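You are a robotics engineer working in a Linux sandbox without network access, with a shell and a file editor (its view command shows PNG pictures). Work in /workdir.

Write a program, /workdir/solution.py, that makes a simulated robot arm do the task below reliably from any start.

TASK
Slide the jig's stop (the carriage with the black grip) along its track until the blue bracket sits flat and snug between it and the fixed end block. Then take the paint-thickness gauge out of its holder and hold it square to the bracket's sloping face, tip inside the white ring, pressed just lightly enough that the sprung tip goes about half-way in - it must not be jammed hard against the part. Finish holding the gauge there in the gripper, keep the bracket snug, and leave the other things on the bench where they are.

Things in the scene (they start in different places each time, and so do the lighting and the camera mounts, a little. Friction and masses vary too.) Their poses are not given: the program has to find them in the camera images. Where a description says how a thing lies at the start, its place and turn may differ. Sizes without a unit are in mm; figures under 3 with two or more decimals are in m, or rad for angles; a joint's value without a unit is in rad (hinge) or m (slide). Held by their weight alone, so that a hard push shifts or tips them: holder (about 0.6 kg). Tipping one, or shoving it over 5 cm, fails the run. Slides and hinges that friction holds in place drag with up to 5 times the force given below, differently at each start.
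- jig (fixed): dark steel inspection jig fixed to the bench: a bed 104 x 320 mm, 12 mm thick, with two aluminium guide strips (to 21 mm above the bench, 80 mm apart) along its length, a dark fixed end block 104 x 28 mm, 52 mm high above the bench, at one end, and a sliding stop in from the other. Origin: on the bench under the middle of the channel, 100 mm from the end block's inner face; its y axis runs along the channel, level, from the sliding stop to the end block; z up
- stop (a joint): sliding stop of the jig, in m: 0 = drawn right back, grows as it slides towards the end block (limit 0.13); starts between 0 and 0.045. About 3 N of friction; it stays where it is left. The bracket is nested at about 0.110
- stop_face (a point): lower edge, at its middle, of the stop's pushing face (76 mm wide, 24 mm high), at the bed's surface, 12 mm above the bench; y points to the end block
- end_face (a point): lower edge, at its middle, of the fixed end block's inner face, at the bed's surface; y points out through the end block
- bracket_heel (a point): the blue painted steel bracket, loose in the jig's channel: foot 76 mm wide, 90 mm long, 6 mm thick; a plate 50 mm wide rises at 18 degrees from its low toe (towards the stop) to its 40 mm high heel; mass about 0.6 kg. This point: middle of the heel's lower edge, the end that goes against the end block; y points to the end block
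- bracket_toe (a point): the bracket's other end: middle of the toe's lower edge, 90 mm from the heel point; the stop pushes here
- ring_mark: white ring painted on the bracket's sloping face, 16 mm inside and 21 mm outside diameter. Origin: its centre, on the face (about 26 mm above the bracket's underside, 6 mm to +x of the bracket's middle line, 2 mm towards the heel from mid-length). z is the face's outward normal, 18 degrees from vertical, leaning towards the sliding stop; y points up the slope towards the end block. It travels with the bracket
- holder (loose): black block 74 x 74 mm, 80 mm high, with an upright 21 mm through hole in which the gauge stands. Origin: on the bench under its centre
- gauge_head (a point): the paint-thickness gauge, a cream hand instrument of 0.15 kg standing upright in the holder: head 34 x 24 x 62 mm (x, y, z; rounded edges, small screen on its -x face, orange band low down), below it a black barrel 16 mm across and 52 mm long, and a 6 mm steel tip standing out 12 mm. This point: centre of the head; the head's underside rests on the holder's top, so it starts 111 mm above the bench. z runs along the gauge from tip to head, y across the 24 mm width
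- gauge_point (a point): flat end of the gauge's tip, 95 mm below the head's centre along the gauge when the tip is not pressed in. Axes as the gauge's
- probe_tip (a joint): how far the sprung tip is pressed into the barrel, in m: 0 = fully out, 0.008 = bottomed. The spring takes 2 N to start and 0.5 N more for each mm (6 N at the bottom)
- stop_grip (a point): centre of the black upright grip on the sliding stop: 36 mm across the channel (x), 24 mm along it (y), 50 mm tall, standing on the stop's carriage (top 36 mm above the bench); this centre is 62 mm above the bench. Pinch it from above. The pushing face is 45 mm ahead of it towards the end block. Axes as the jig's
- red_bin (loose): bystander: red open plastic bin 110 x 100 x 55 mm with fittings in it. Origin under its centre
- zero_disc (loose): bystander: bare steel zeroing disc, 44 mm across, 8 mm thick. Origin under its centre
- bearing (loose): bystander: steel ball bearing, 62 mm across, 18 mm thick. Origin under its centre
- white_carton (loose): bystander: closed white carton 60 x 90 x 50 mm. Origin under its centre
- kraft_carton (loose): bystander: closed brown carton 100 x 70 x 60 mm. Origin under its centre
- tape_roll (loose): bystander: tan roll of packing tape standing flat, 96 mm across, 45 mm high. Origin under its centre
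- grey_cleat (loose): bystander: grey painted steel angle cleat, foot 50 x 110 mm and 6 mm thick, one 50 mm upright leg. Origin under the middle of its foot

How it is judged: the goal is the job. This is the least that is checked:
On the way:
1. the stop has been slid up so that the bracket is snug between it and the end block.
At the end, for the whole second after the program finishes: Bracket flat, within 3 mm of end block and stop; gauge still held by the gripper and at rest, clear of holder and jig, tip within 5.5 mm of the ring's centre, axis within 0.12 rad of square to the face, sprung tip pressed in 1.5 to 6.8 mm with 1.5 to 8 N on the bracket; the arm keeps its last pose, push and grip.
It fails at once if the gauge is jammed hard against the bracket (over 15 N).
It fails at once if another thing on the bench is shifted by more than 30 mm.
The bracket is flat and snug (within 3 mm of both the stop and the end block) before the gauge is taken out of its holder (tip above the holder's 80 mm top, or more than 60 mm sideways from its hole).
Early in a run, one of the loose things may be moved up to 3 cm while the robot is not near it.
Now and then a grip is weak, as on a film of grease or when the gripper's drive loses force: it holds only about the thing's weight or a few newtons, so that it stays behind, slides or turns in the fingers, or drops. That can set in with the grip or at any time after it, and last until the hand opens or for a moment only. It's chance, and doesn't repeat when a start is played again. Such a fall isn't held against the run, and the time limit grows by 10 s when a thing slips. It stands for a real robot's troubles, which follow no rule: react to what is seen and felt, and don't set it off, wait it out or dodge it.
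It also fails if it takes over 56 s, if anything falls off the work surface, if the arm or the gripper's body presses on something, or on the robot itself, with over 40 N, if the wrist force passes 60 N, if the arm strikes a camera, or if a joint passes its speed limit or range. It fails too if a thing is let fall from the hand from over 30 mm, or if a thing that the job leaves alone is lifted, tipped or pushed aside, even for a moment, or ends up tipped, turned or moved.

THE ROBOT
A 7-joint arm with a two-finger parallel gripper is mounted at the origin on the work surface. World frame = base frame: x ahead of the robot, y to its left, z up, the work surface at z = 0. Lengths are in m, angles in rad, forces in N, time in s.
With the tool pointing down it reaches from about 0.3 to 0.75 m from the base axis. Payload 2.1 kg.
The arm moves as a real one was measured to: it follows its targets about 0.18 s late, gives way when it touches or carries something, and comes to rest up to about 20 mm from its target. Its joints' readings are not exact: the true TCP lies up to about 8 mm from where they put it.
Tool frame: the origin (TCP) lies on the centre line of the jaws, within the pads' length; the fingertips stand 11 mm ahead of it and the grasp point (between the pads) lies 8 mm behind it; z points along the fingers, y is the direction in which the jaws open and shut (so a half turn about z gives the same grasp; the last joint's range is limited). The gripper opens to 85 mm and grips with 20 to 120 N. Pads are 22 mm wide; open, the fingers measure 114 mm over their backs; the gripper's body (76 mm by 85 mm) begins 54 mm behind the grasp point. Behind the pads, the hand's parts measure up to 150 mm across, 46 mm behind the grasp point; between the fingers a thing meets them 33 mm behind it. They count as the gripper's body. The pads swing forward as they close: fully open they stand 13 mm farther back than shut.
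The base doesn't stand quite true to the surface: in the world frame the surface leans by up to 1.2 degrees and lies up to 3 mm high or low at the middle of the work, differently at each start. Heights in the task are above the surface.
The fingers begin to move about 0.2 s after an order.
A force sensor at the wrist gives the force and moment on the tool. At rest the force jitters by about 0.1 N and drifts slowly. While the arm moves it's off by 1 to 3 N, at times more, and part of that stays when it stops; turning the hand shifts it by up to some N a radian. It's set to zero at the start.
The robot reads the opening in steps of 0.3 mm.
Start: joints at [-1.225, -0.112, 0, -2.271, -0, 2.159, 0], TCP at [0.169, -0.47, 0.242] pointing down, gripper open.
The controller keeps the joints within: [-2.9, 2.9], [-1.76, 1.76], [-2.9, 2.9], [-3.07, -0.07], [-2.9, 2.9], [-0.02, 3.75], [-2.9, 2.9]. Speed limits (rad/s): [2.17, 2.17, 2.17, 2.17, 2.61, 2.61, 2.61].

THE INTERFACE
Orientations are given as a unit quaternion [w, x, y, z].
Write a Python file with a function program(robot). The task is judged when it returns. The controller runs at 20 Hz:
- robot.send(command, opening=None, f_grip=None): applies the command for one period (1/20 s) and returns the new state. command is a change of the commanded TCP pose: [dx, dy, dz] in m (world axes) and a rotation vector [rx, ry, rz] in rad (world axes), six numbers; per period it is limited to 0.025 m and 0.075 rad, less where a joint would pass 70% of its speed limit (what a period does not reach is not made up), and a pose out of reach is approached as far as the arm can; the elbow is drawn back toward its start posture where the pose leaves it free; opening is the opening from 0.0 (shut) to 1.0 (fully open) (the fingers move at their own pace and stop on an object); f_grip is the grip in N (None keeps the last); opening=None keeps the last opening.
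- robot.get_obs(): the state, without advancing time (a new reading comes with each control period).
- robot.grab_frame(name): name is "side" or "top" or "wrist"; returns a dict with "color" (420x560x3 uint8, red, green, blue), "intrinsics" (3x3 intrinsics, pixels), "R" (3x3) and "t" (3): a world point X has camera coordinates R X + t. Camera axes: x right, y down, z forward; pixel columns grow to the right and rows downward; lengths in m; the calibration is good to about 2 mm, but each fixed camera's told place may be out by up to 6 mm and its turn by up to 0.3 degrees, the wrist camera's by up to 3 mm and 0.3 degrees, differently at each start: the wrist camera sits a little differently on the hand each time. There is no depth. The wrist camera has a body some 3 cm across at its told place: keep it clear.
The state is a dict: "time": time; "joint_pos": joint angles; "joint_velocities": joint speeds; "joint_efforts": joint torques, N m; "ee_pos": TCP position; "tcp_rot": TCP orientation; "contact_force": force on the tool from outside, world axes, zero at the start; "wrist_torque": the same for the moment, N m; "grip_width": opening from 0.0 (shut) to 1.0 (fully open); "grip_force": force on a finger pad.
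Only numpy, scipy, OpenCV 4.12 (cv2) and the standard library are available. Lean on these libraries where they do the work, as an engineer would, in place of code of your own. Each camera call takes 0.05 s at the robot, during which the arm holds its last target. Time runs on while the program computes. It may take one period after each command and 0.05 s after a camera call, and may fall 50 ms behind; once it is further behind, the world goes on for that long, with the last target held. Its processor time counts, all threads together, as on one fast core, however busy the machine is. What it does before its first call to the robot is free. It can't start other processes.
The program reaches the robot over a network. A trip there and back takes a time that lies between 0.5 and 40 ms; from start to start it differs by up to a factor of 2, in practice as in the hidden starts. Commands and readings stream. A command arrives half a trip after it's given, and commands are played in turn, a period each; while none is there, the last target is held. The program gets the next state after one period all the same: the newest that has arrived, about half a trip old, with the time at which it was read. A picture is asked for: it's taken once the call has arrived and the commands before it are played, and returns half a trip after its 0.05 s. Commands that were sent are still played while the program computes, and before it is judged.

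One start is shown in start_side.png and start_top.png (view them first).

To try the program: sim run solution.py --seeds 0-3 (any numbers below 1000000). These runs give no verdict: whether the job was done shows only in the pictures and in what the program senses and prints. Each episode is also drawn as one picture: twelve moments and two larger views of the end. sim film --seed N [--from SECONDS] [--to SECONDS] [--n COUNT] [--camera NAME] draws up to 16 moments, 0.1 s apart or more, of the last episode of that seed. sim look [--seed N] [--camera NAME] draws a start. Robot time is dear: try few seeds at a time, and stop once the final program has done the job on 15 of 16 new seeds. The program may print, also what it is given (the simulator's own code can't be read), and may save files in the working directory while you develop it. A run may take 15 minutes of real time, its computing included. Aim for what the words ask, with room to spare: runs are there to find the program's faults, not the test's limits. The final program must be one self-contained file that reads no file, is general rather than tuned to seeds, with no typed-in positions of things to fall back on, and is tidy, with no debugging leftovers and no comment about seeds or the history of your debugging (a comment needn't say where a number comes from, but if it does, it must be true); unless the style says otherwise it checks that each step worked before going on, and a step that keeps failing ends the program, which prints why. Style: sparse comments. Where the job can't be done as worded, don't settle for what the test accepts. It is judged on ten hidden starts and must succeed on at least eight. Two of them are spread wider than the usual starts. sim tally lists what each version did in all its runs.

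View /workdir/start_side.png

View /workdir/start_top.png

```bash
cd /workdir; ls -la; sim --help; sim run --help; sim look --help; sim film --help; nproc; python3 -c "import cv2,scipy,numpy;print(cv2.__version__,scipy.__version__,numpy.__version__)"; pip list 2>/dev/null
```

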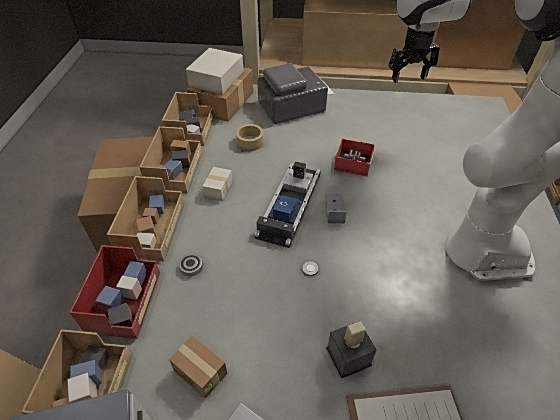

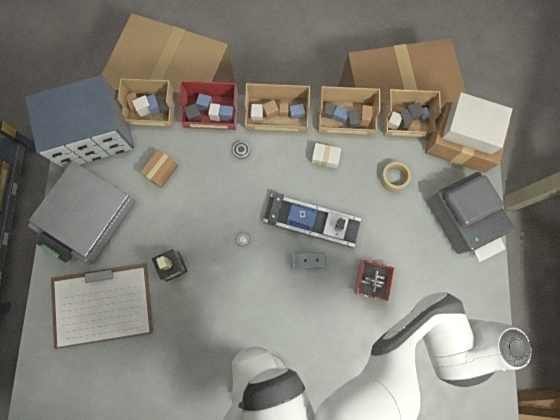

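```text
total 680
drwxr-xr-x  3 agent agent   4096 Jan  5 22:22 .
drwxr-xr-x 23 root  root    4096 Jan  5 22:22 ..
drwxr-xr-x  2 agent agent   4096 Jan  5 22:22 pics
-rw-r--r--  1 agent agent 344439 Jan  1  1970 start_side.png
-rw-r--r--  1 agent agent 333616 Jan  1  1970 start_top.png
usage: sim [-h] {run,look,film,tally} ...

positional arguments:
  {run,look,film,tally}

options:
  -h, --help            show this help message and exit
usage: sim run [-h] [--seeds SEEDS] [--film] program

positional arguments:
  program

options:
  -h, --help     show this help message and exit
  --seeds SEEDS
  --film
usage: sim look [-h] [--seed SEED] [--camera CAMERA]

options:
  -h, --help       show this help message and exit
  --seed SEED
  --camera CAMERA
usage: sim film [-h] [--seed SEED] [--from START] [--to STOP] [--n N]
                [--camera CAMERA]

options:
  -h, --help       show this help message and exit
  --seed SEED
  --from START
  --to STOP
  --n N
  --camera CAMERA
4
4.12.0 1.16.1 2.3.5
```

```bash
cd /workdir; for s in 0 1 2 3 4 5 6 7 8 9 10 11; do sim look --seed $s --camera top; done; sim look --seed 0 --camera wrist; sim look --seed 0; ls pics; sim tally
```

```text
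picture: /workdir/pics/look_1.png
picture: /workdir/pics/look_2.png
picture: /workdir/pics/look_3.png
picture: /workdir/pics/look_4.png
picture: /workdir/pics/look_5.png
picture: /workdir/pics/look_6.png
picture: /workdir/pics/look_7.png
picture: /workdir/pics/look_8.png
picture: /workdir/pics/look_9.png
picture: /workdir/pics/look_10.png
picture: /workdir/pics/look_11.png
picture: /workdir/pics/look_12.png
picture: /workdir/pics/look_13.png
picture: /workdir/pics/look_14.png
look_1.png
look_10.png
look_11.png
look_12.png
look_13.png
look_14.png
look_2.png
look_3.png
look_4.png
look_5.png
look_6.png
look_7.png
look_8.png
look_9.png
no runs yet
```

```bash
cd /workdir; python3 -c "
import cv2,numpy as np
I=[cv2.imread(f'pics/look_{i}.png') for i in range(1,15)]
print([i.shape for i in I])
cv2.imwrite('m.png',np.vstack([np.hstack(I[r*3:r*3+3]) for r in range(4)]))"
```

View /workdir/m.png

View /workdir/pics/look_13.png

```text
[(420, 560, 3), (420, 560, 3), (420, 560, 3), (420, 560, 3), (420, 560, 3), (420, 560, 3), (420, 560, 3), (420, 560, 3), (420, 560, 3), (420, 560, 3), (420, 560, 3), (420, 560, 3), (420, 560, 3), (420, 560, 3)]
```

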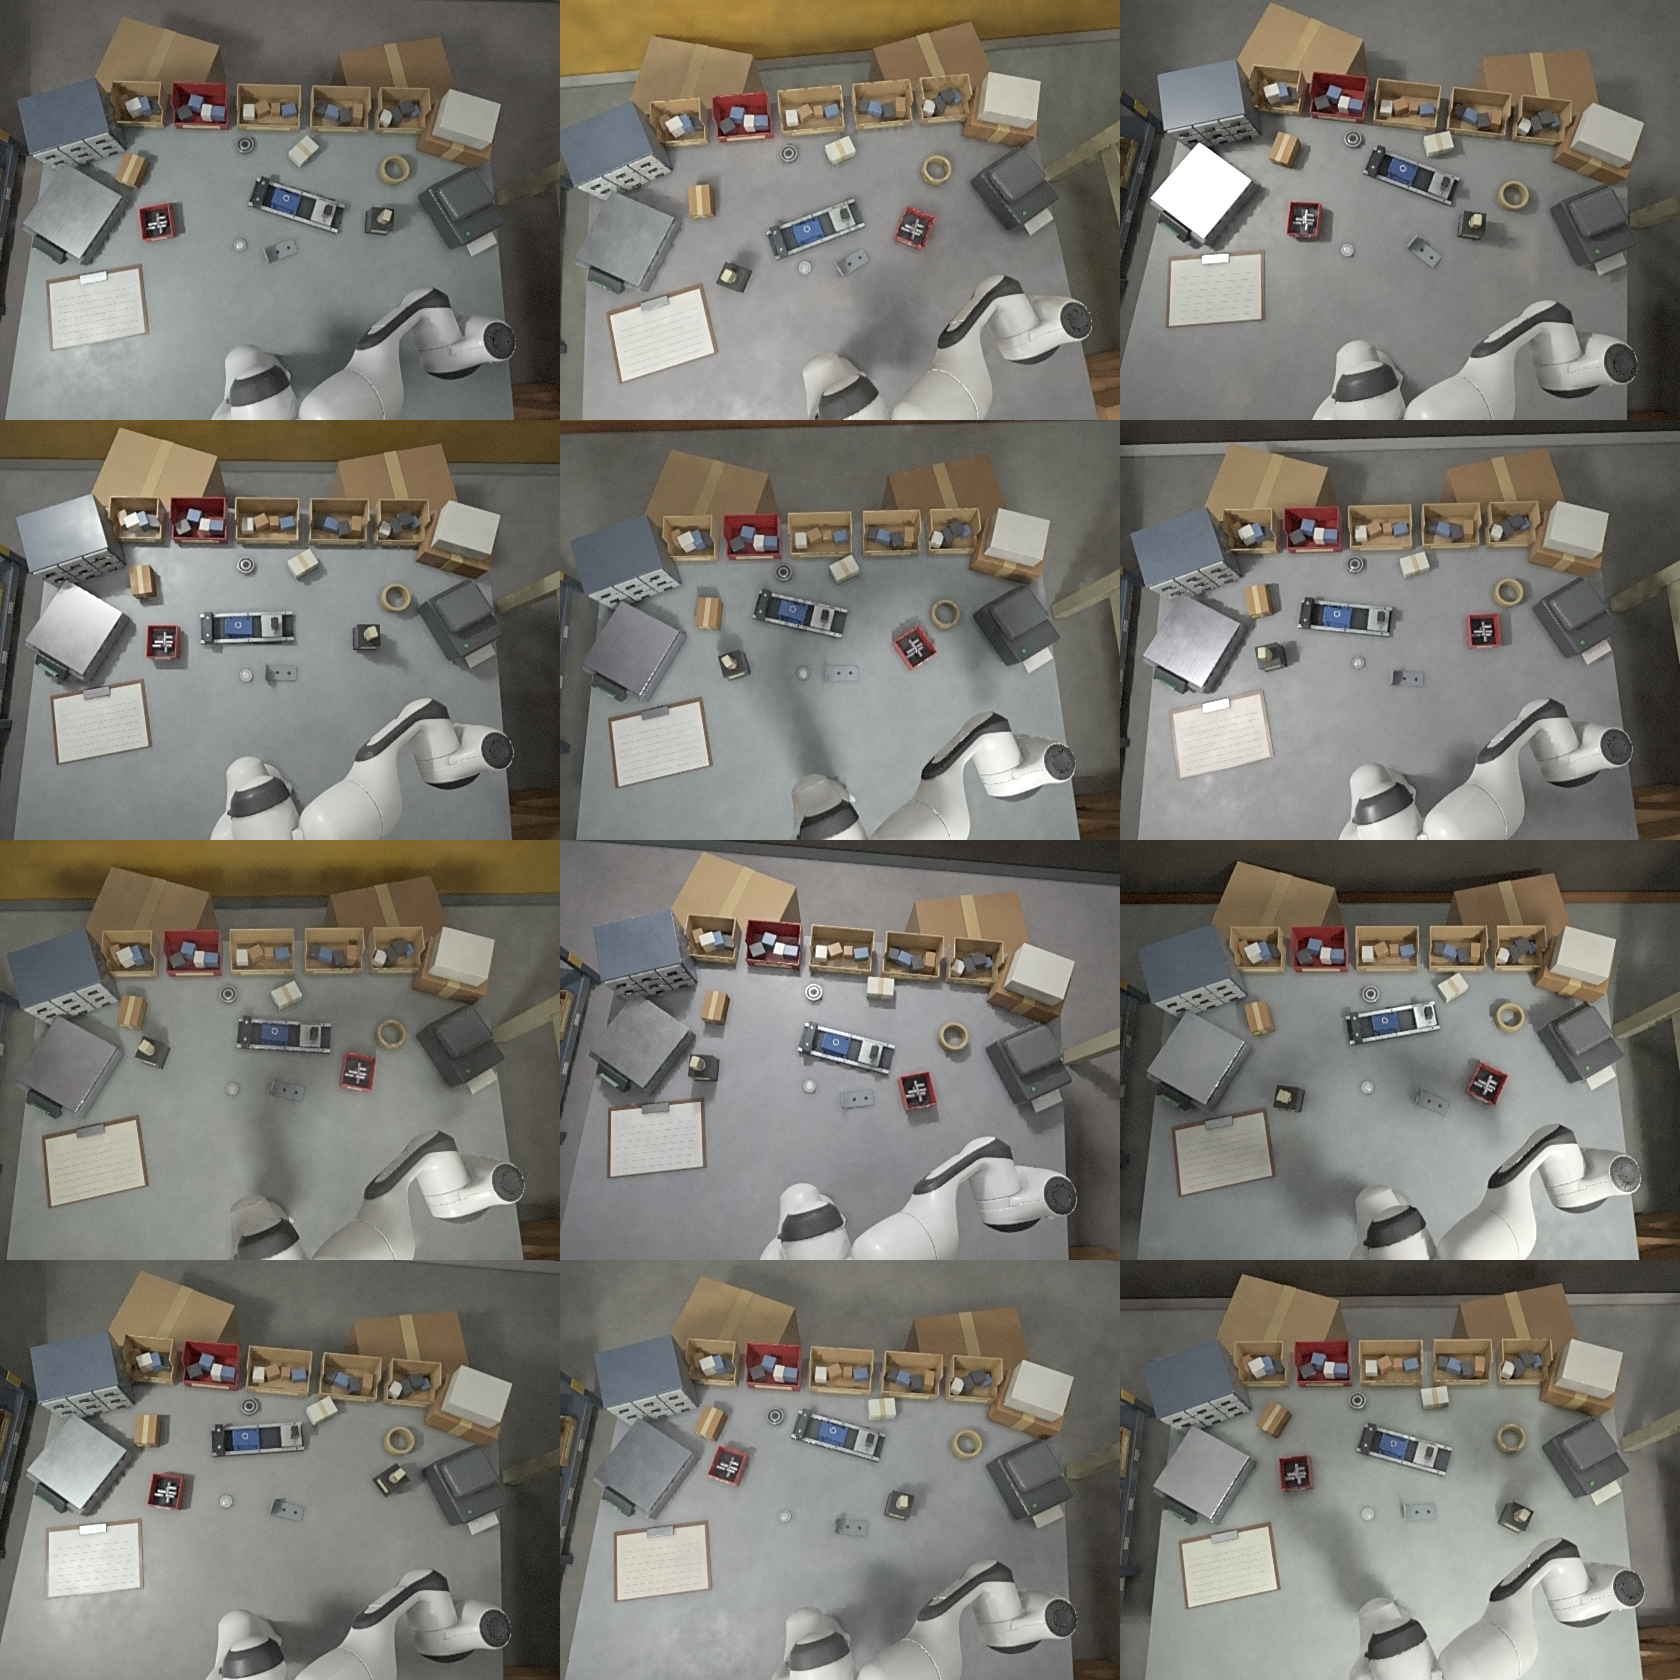

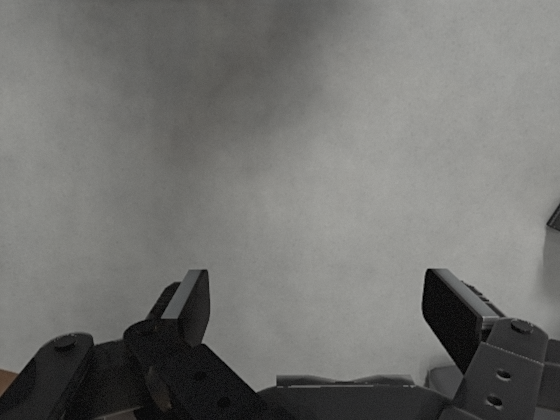

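```bash
cd /workdir; mkdir -p d; cat > p0.py <<'E'
import numpy as np,pickle,time,os
from scipy.spatial.transform import Rotation as Ro
def program(robot):
    np.set_printoptions(precision=4,suppress=True)
    o=robot.get_obs();print(o)
    F={n:robot.grab_frame(n) for n in('side','top','wrist')}
    Rt=Ro.from_quat(o['tcp_rot'],scalar_first=True).as_matrix();print(Rt)
    for n,f in F.items():
        print(n,f.keys(),f['intrinsics'],f['R'],-f['R'].T@f['t'])
    f=F['wrist'];print(Rt.T@f['R'].T,Rt.T@(-f['R'].T@f['t']-o['ee_pos']))
    pickle.dump((o,F),open('d/start_%d.pkl'%time.time_ns(),'wb'))
E
time sim run p0.py --seeds 0-1; ls d pics
```

```text
seed 0: ran (1.56 s)
  peaks (forces smoothed over 0.04 s; joint_speed as a share of its limit): {'wrist_N': 0.1, 'joint_speed': 0.0}
  printed:
    {'time': 0.0, 'joint_pos': array([-1.225 , -0.1114,  0.    , -2.2731, -0.    ,  2.1593,  0.    ]), 'joint_velocities': array([-0.0017, -0.0012, -0.0014, -0.0009,  0.0009,  0.003 ,  0.0001]), 'joint_efforts': array([ -0.1241, -26.1298,  -0.2063,  22.8992,   0.5834,   2.5762,
             0.0437]), 'ee_pos': array([ 0.1691, -0.4695,  0.2411]), 'tcp_rot': array([-0.0007,  0.8182, -0.5749, -0.001 ]), 'contact_force': array([0., 0., 0.]), 'wrist_torque': array([-0.0044, -0.0029, -0.0067]), 'grip_force': 0.0, 'grip_width': 1.001463700234192}
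    [[ 0.3389 -0.9408 -0.0008]
     [-0.9408 -0.3389  0.0023]
     [-0.0025  0.     -1.    ]]
    side dict_keys(['color', 'intrinsics', 'R', 't']) [[427.9762   0.     277.4684]
     [  0.     427.9762 211.4426]
     [  0.       0.       1.    ]] [[-0.9956 -0.0932 -0.0026]
     [-0.0674  0.7381 -0.6714]
     [ 0.0645 -0.6683 -0.7411]] [0.4439 0.7455 0.9519]
    top dict_keys(['color', 'intrinsics', 'R', 't']) [[412.7183   0.     273.5148]
     [  0.     412.7183 211.7234]
     [  0.       0.       1.    ]] [[ 0.0207 -0.9998 -0.0075]
     [-0.9775 -0.0186 -0.21  ]
     [ 0.2098  0.0116 -0.9777]] [ 0.233  -0.0447  1.4087]
    wrist dict_keys(['color', 'intrinsics', 'R', 't']) [[355.435    0.     280.7917]
     [  0.     355.435  208.9768]
     [  0.       0.       1.    ]] [[ 0.9407  0.3391  0.0004]
     [ 0.3272 -0.9079  0.2622]
     [ 0.0892 -0.2466 -0.965 ]] [ 0.1335 -0.4109  0.3723]
    [[-0.0002  0.9644  0.2646]
     [-1.     -0.0001 -0.0004]
     [-0.0004 -0.2646  0.9644]] [-0.0676  0.0137 -0.131 ]
seed 1: ran (1.57 s)
  peaks (forces smoothed over 0.04 s; joint_speed as a share of its limit): {'wrist_N': 0.06, 'joint_speed': 0.0}
  printed:
    {'time': 0.0, 'joint_pos': array([-1.225 , -0.1113,  0.    , -2.2731,  0.    ,  2.1593, -0.    ]), 'joint_velocities': array([-0.0017, -0.0004,  0.0018,  0.0012,  0.0012,  0.0016,  0.0007]), 'joint_efforts': array([  0.3982, -26.2468,   0.3743,  22.8847,   0.6144,   2.5746,
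             0.0415]), 'ee_pos': array([ 0.1691, -0.4695,  0.2411]), 'tcp_rot': array([-0.0007,  0.8182, -0.5749, -0.001 ]), 'contact_force': array([0., 0., 0.]), 'wrist_torque': array([ 0.0066, -0.015 ,  0.0045]), 'grip_force': 0.0, 'grip_width': 1.001463700234192}
    [[ 0.3389 -0.9408 -0.0008]
     [-0.9408 -0.3389  0.0023]
     [-0.0025 -0.     -1.    ]]
    side dict_keys(['color', 'intrinsics', 'R', 't']) [[427.9762   0.     277.4684]
     [  0.     427.9762 211.4426]
     [  0.       0.       1.    ]] [[-0.9985 -0.0531  0.0157]
     [-0.0495  0.7286 -0.6831]
     [ 0.0248 -0.6829 -0.7301]] [0.4756 0.7545 0.9362]
    top dict_keys(['color', 'intrinsics', 'R', 't']) [[412.7183   0.     273.5148]
     [  0.     412.7183 211.7234]
     [  0.       0.       1.    ]] [[-0.0978 -0.9952  0.0014]
     [-0.975   0.0956 -0.2006]
     [ 0.1995 -0.0209 -0.9797]] [ 0.2549 -0.0068  1.3923]
    wrist dict_keys(['color', 'intrinsics', 'R', 't']) [[355.435    0.     280.7917]
     [  0.     355.435  208.9768]
     [  0.       0.       1.    ]] [[ 0.9407  0.3391  0.0004]
     [ 0.3272 -0.9079  0.2622]
     [ 0.0892 -0.2465 -0.965 ]] [ 0.1335 -0.4109  0.3723]
    [[-0.0002  0.9644  0.2646]
     [-1.     -0.0001 -0.0004]
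     [-0.0004 -0.2646  0.9644]] [-0.0676  0.0137 -0.131 ]
2 run
d:
start_1799187878749146318.pkl
start_1799187878759851037.pkl

pics:
look_1.png
look_10.png
look_11.png
look_12.png
look_13.png
look_14.png
look_2.png
look_3.png
look_4.png
look_5.png
look_6.png
look_7.png
look_8.png
look_9.png

real	0m2.647s
user	0m0.030s
sys	0m0.000s
```

```bash
cd /workdir; cat > t.py <<'E'
import cv2,numpy as np,pickle,glob
def rect(f,z,x0=.2,x1=.9,y0=-.55,y1=.55,s=.00125):
    A=np.array([[0,-s,x1],[-s,0,y1],[0,0,z]])
    M=f['R']@A;M[:,2]+=f['t']
    return cv2.warpPerspective(f['color'],f['intrinsics']@M,(int((y1-y0)/s),int((x1-x0)/s)),flags=cv2.INTER_CUBIC|cv2.WARP_INVERSE_MAP)
r=[]
for p in sorted(glob.glob('d/start*')):
    o,F=pickle.load(open(p,'rb'))
    r.append(np.hstack([rect(F['top'],.03),rect(F['side'],.03)]))
cv2.imwrite('m.png',np.vstack(r)[...,::-1])
E
python3 t.py
```

View /workdir/m.png

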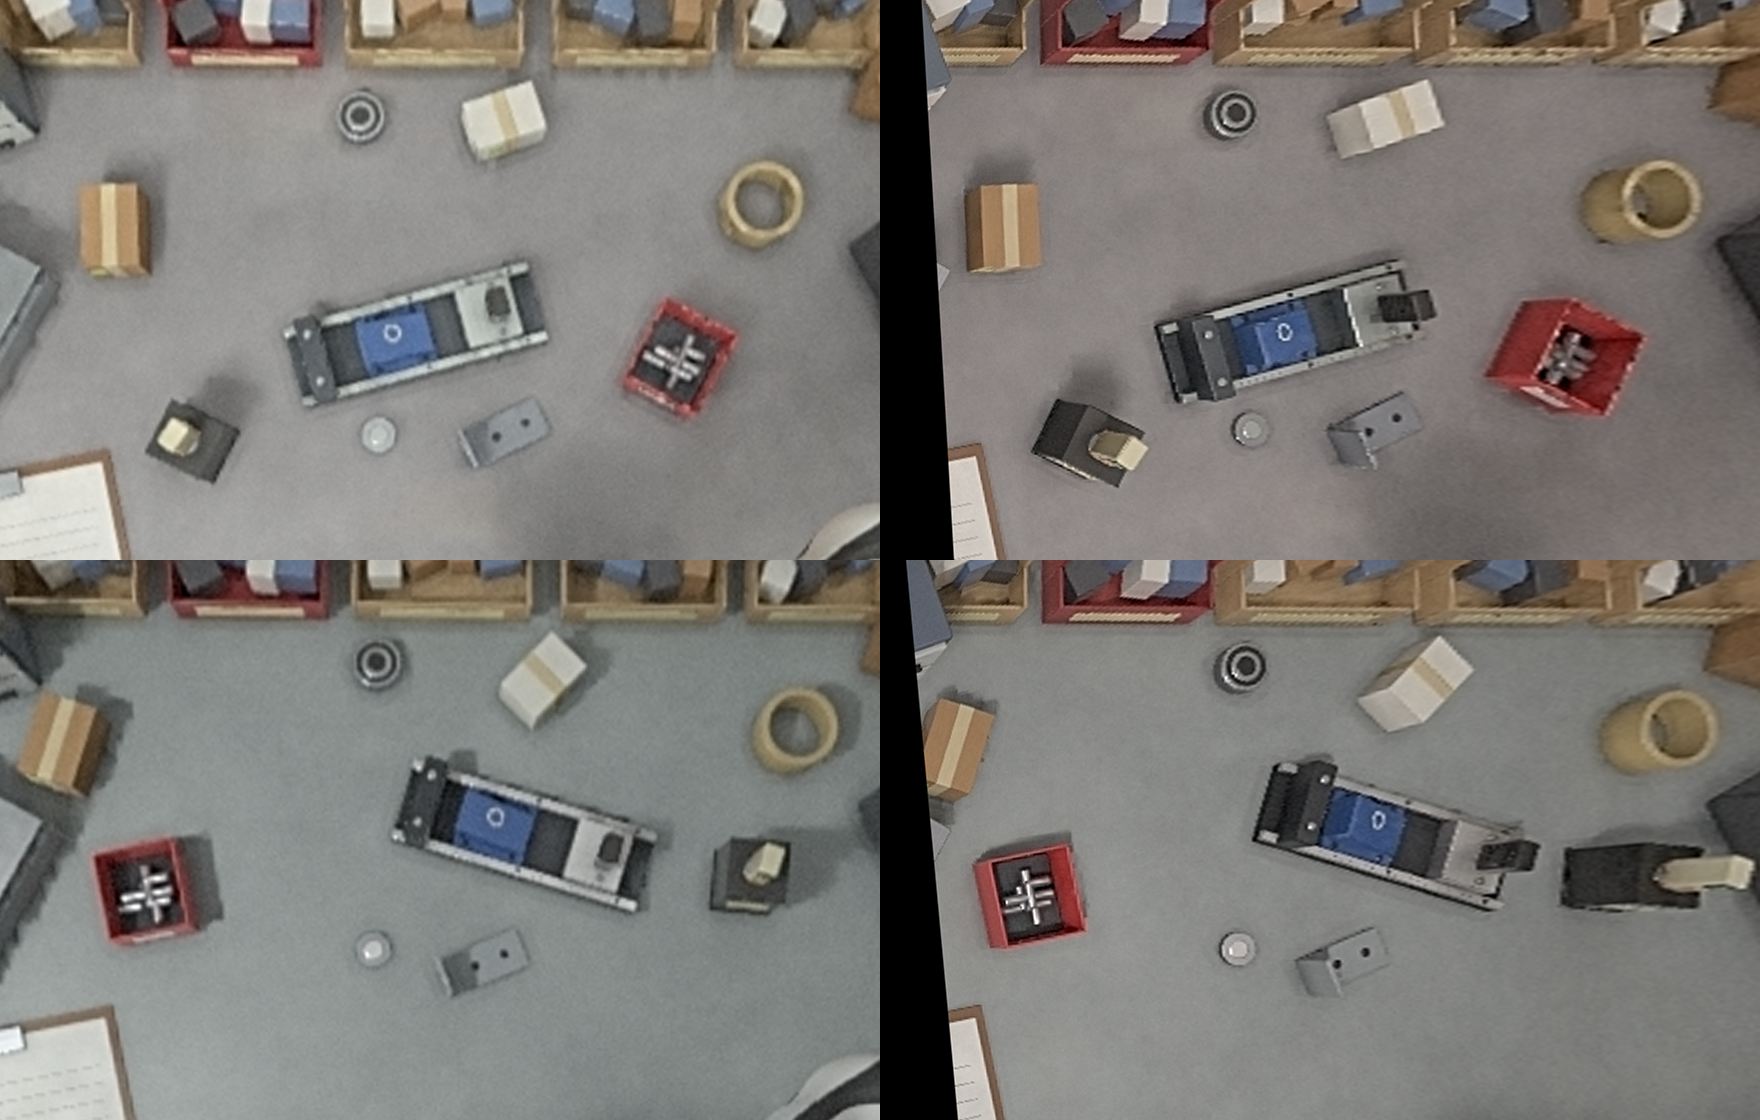

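```bash
cd /workdir; rm d/*; cat > p0.py <<'E'
import pickle,time
def program(robot):
    o=robot.get_obs()
    F={n:robot.grab_frame(n) for n in('side','top','wrist')}
    p='d/tmp_%d.pkl'%time.time_ns();print('FILE',p)
    pickle.dump((o,F),open(p,'wb'))
E
cat > ren.py <<'E'
import sys,os,re
for l in sys.stdin:
    m=re.match(r'seed (\d+)',l)
    if m:s=int(m[1])
    if 'FILE' in l: os.rename(l.split()[-1],f'd/{sys.argv[1]}_{s:03d}.pkl')
    else: print(l,end='')
E
sim run p0.py --seeds 0-15 | python3 ren.py start >/dev/null
cat > t.py <<'E'
import cv2,numpy as np,pickle,glob
r=[]
for p in sorted(glob.glob('d/start*')):
    o,F=pickle.load(open(p,'rb'))
    r.append(F['wrist']['color'][240:])
cv2.imwrite('m.png',np.vstack([np.hstack(r[i*3:i*3+3]) for i in range(5)])[...,::-1])
r=[pickle.load(open(p,'rb'))[1]['side']['color'] for p in sorted(glob.glob('d/start*'))]
cv2.imwrite('m2.png',np.vstack([np.hstack(r[i*3:i*3+3]) for i in range(4)])[...,::-1])
E
python3 t.py
```

View /workdir/m.png

View /workdir/m2.png

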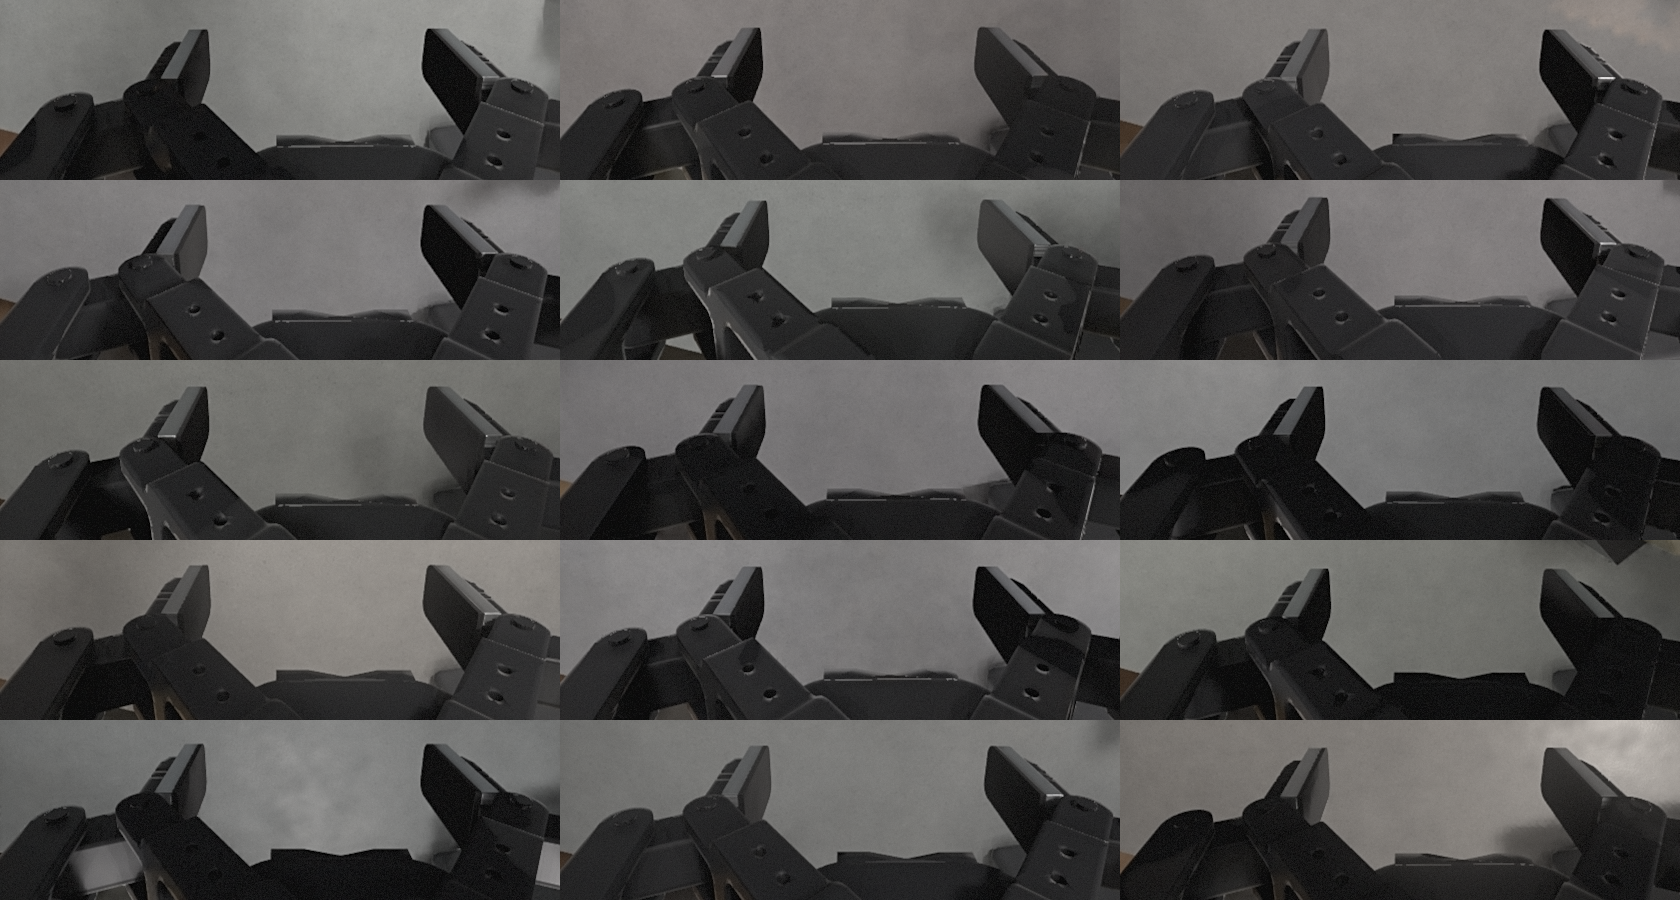

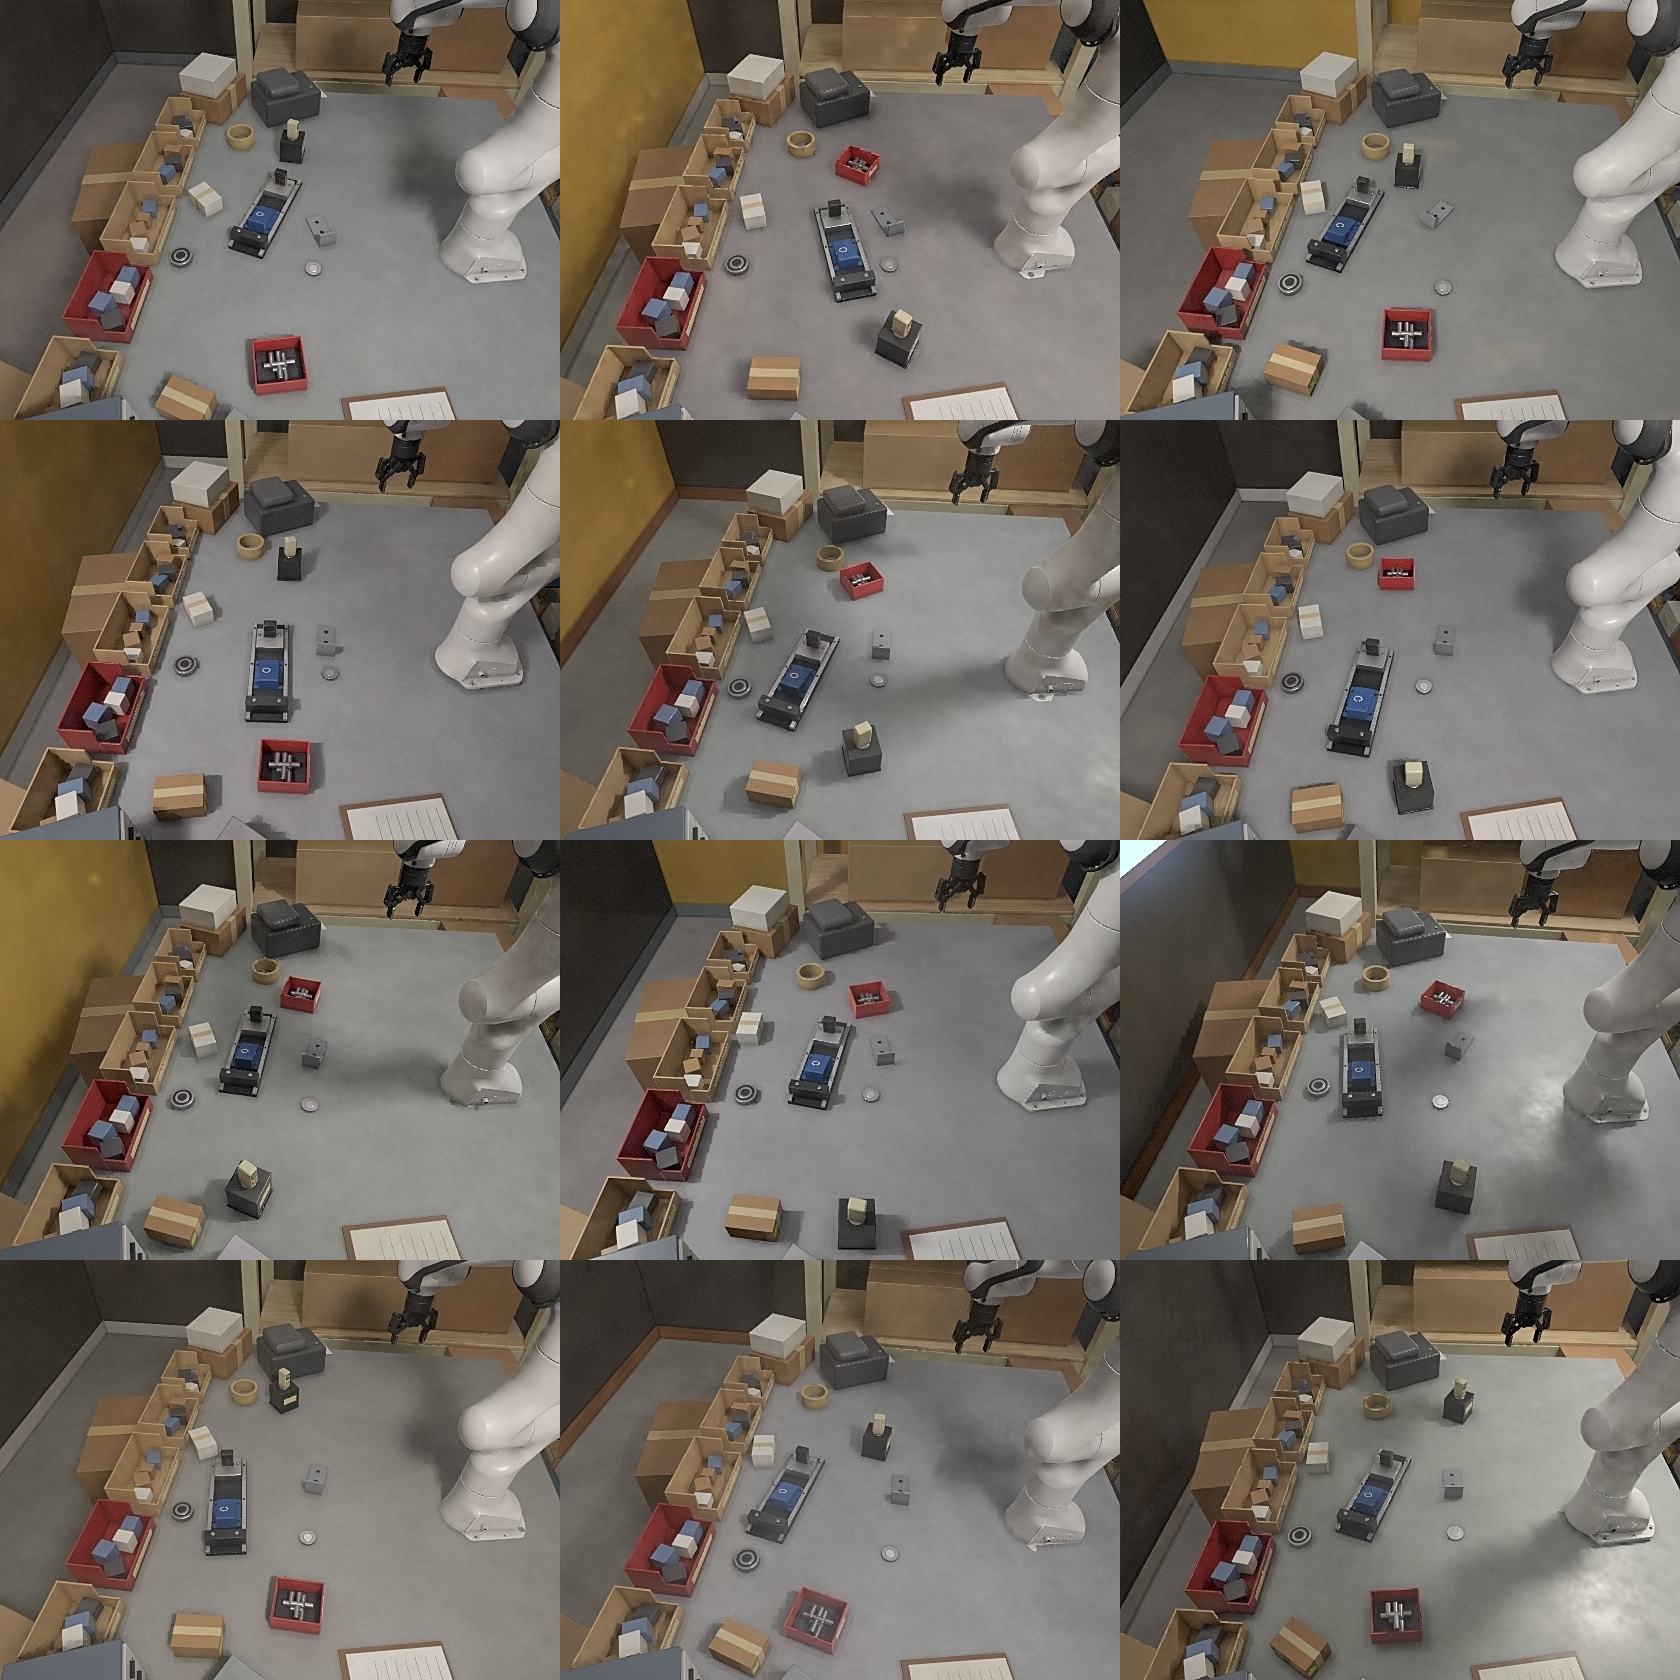

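```bash
cd /workdir; cat > coarse.py <<'E'
import cv2
import numpy as np
from scipy.ndimage import map_coordinates
from scipy.optimize import least_squares
from scipy.spatial.transform import Rotation

MM = 1e-3
UP = np.array([0.0, 0.0, 1.0])


class Failure(Exception):
    pass


def rot(vec):
    return cv2.Rodrigues(np.asarray(vec, float))[0]


def yaw_rot(angle):
    return rot(angle * UP)


class Plan:
    """A level grid of square cells, onto which pictures are resampled."""

    def __init__(self, centre, size, cell, yaw=0.0):
        self.shape = tuple(int(round(s / cell)) + 1 for s in size)
        self.axes = yaw_rot(yaw)[:2, :2] * cell
        self.corner = np.asarray(centre[:2]) - self.axes @ (np.array(self.shape) - 1) / 2

    def world(self, cell):
        return self.corner + self.axes @ np.asarray(cell, float)

    def view(self, frame, z):
        m = frame["R"] @ np.vstack([np.c_[self.axes, self.corner], [0, 0, z]])
        m[:, 2] += frame["t"]
        return cv2.warpPerspective(frame["color"], frame["intrinsics"] @ m, self.shape,
                                   flags=cv2.INTER_LINEAR | cv2.WARP_INVERSE_MAP,
                                   borderValue=(128, 128, 128)).astype(np.float32)


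def blueness(rgb):
    return (rgb[..., 2] - rgb[..., 0]) / (rgb[..., 2] + rgb[..., 0] + 20)


def creaminess(rgb):
    r, g, b = rgb[..., 0], rgb[..., 1], rgb[..., 2]
    return (g - b - np.abs(r - 1.05 * g)) / (g + 30)


def jig_template(plan):
    """The jig from above, without the stretch of channel in which things move."""
    x, y = np.meshgrid(*[2.0 * (np.arange(n) - (n - 1) / 2) for n in plan.shape])
    x = np.abs(x)
    shade = np.full(x.shape, 0.7, np.float32)
    shade[(x < 52) & (np.abs(y) < 160)] = 0.2
    shade[(x > 39) & (x < 50) & (np.abs(y) < 156)] = 1.0
    shade[(x < 52) & (y > 115) & (y < 145)] = 0.2
    shade[(x < 39) & (y > -135) & (y < -65)] = 0.65
    return shade


def spot_jig(top):
    """Rough place and yaw of the jig's bed, and place of the bracket, from the top camera."""
    bench = Plan((0.52, 0), (0.56, 1.0), 2 * MM)
    blue = cv2.morphologyEx(np.uint8(blueness(bench.view(top, 0.03)) > 0.22), cv2.MORPH_CLOSE, np.ones((5, 5)))
    _, _, stats, centres = cv2.connectedComponentsWithStats(blue)
    template = jig_template(Plan((0, 0), (0.124, 0.34), 2 * MM))
    found = []
    for i in 1 + np.argsort(-stats[1:, cv2.CC_STAT_AREA])[:1]:
        bracket = bench.world(centres[i])

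        def match(yaw):
            plan = Plan(bracket, (0.15, 0.52), 2 * MM, yaw)
            scores = cv2.matchTemplate(plan.view(top, 0.022)[..., 0].copy(), template, cv2.TM_CCOEFF_NORMED)
            _, score, _, at = cv2.minMaxLoc(scores)
            return score, yaw, plan.world(at + (np.array(template.shape[::-1]) - 1) / 2), bracket

        rough = max(map(match, np.radians(np.arange(-180, 180, 3))))[1]
        found.append(max(map(match, rough + np.radians(np.arange(-2, 2.1, 0.5)))))
    return max(found)


def spot_holder(frames):
    """Rough place of the holder: where every picture shows a cream head over a black block."""
    bench = Plan((0.48, 0), (0.6, 1.2), 3 * MM)
    radius = 3 * np.hypot(*np.mgrid[-12:13, -12:13])
    rim = np.float32((radius > 22) & (radius < 35))
    score = 1.0
    for frame in frames:
        grey = bench.view(frame, 0.075).max(axis=2)
        dark = np.clip(2.5 - 3.2 * grey / np.median(grey), 0, 1)
        cream = np.clip(creaminess(bench.view(frame, 0.128)) / 0.08, 0, 1)
        score = score * cv2.filter2D(dark, -1, rim / rim.sum()) * cv2.blur(cream, (9, 9))
    _, best, _, at = cv2.minMaxLoc(score)
    s2=score.copy();cv2.circle(s2,at,20,0,-1)
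    return best, s2.max(),bench.world(at)
E
cat > t.py <<'E'
from coarse import *
import pickle,glob,time
np.set_printoptions(precision=3,suppress=True)
for p in sorted(glob.glob('d/start*')):
    o,F=pickle.load(open(p,'rb'));t=time.process_time()
    j=spot_jig(F['top']);h=spot_holder([F['top'],F['side']])
    print(p,np.hstack(j),np.hstack(h),round(time.process_time()-t,2))
E
python3 t.py
```

```text
d/start_000.pkl [ 0.71  -0.305  0.559 -0.102  0.567 -0.067] [ 0.536  0.016  0.504 -0.384] 0.18
d/start_001.pkl [0.711 0.262 0.483 0.034 0.475 0.054] [0.307 0.024 0.351 0.312] 0.19
d/start_002.pkl [ 0.707 -0.253  0.661 -0.05   0.668 -0.011] [ 0.608  0.07   0.51  -0.267] 0.19
d/start_003.pkl [0.553 0.052 0.523 0.072 0.518 0.086] [ 0.563  0.52   0.492 -0.348] 0.19
d/start_004.pkl [ 0.604 -0.262  0.622  0.097  0.618  0.101] [0.356 0.078 0.444 0.303] 0.17
d/start_005.pkl [ 0.696 -0.148  0.582  0.115  0.585  0.153] [0.304 0.011 0.447 0.369] 0.17
d/start_006.pkl [ 0.464  2.958  0.611  0.03   0.587 -0.029] [0.325 0.12  0.552 0.369] 0.17
d/start_007.pkl [ 0.557  2.976  0.574  0.059  0.557 -0.013] [0.528 0.475 0.435 0.417] 0.18
d/start_008.pkl [ 0.604  0.166  0.639 -0.038  0.627  0.002] [0.657 0.055 0.372 0.33 ] 0.18
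d/start_009.pkl [0.7   0.166 0.664 0.038 0.651 0.095] [ 0.549  0.113  0.555 -0.408] 0.17
d/start_010.pkl [ 0.705 -0.218  0.666 -0.004  0.667  0.014] [ 0.484  0.008  0.438 -0.228] 0.17
d/start_011.pkl [ 0.669 -0.288  0.59  -0.022  0.59  -0.005] [ 0.345  0.115  0.354 -0.42 ] 0.18
d/start_012.pkl [0.369 2.67  0.603 0.225 0.55  0.151] [ 0.54   0.279  0.78  -0.6  ] 0.2
d/start_013.pkl [ 0.597 -0.14   0.627  0.096  0.618  0.129] [ 0.526  0.082  0.483 -0.327] 0.2
d/start_014.pkl [ 0.332 -0.157  0.514 -0.099  0.514 -0.078] [ 0.731  0.474  0.741 -0.6  ] 0.18
d/start_015.pkl [ 0.273 -0.672  0.536  0.142  0.536  0.127] [ 0.548  0.309  0.732 -0.591] 0.17
```

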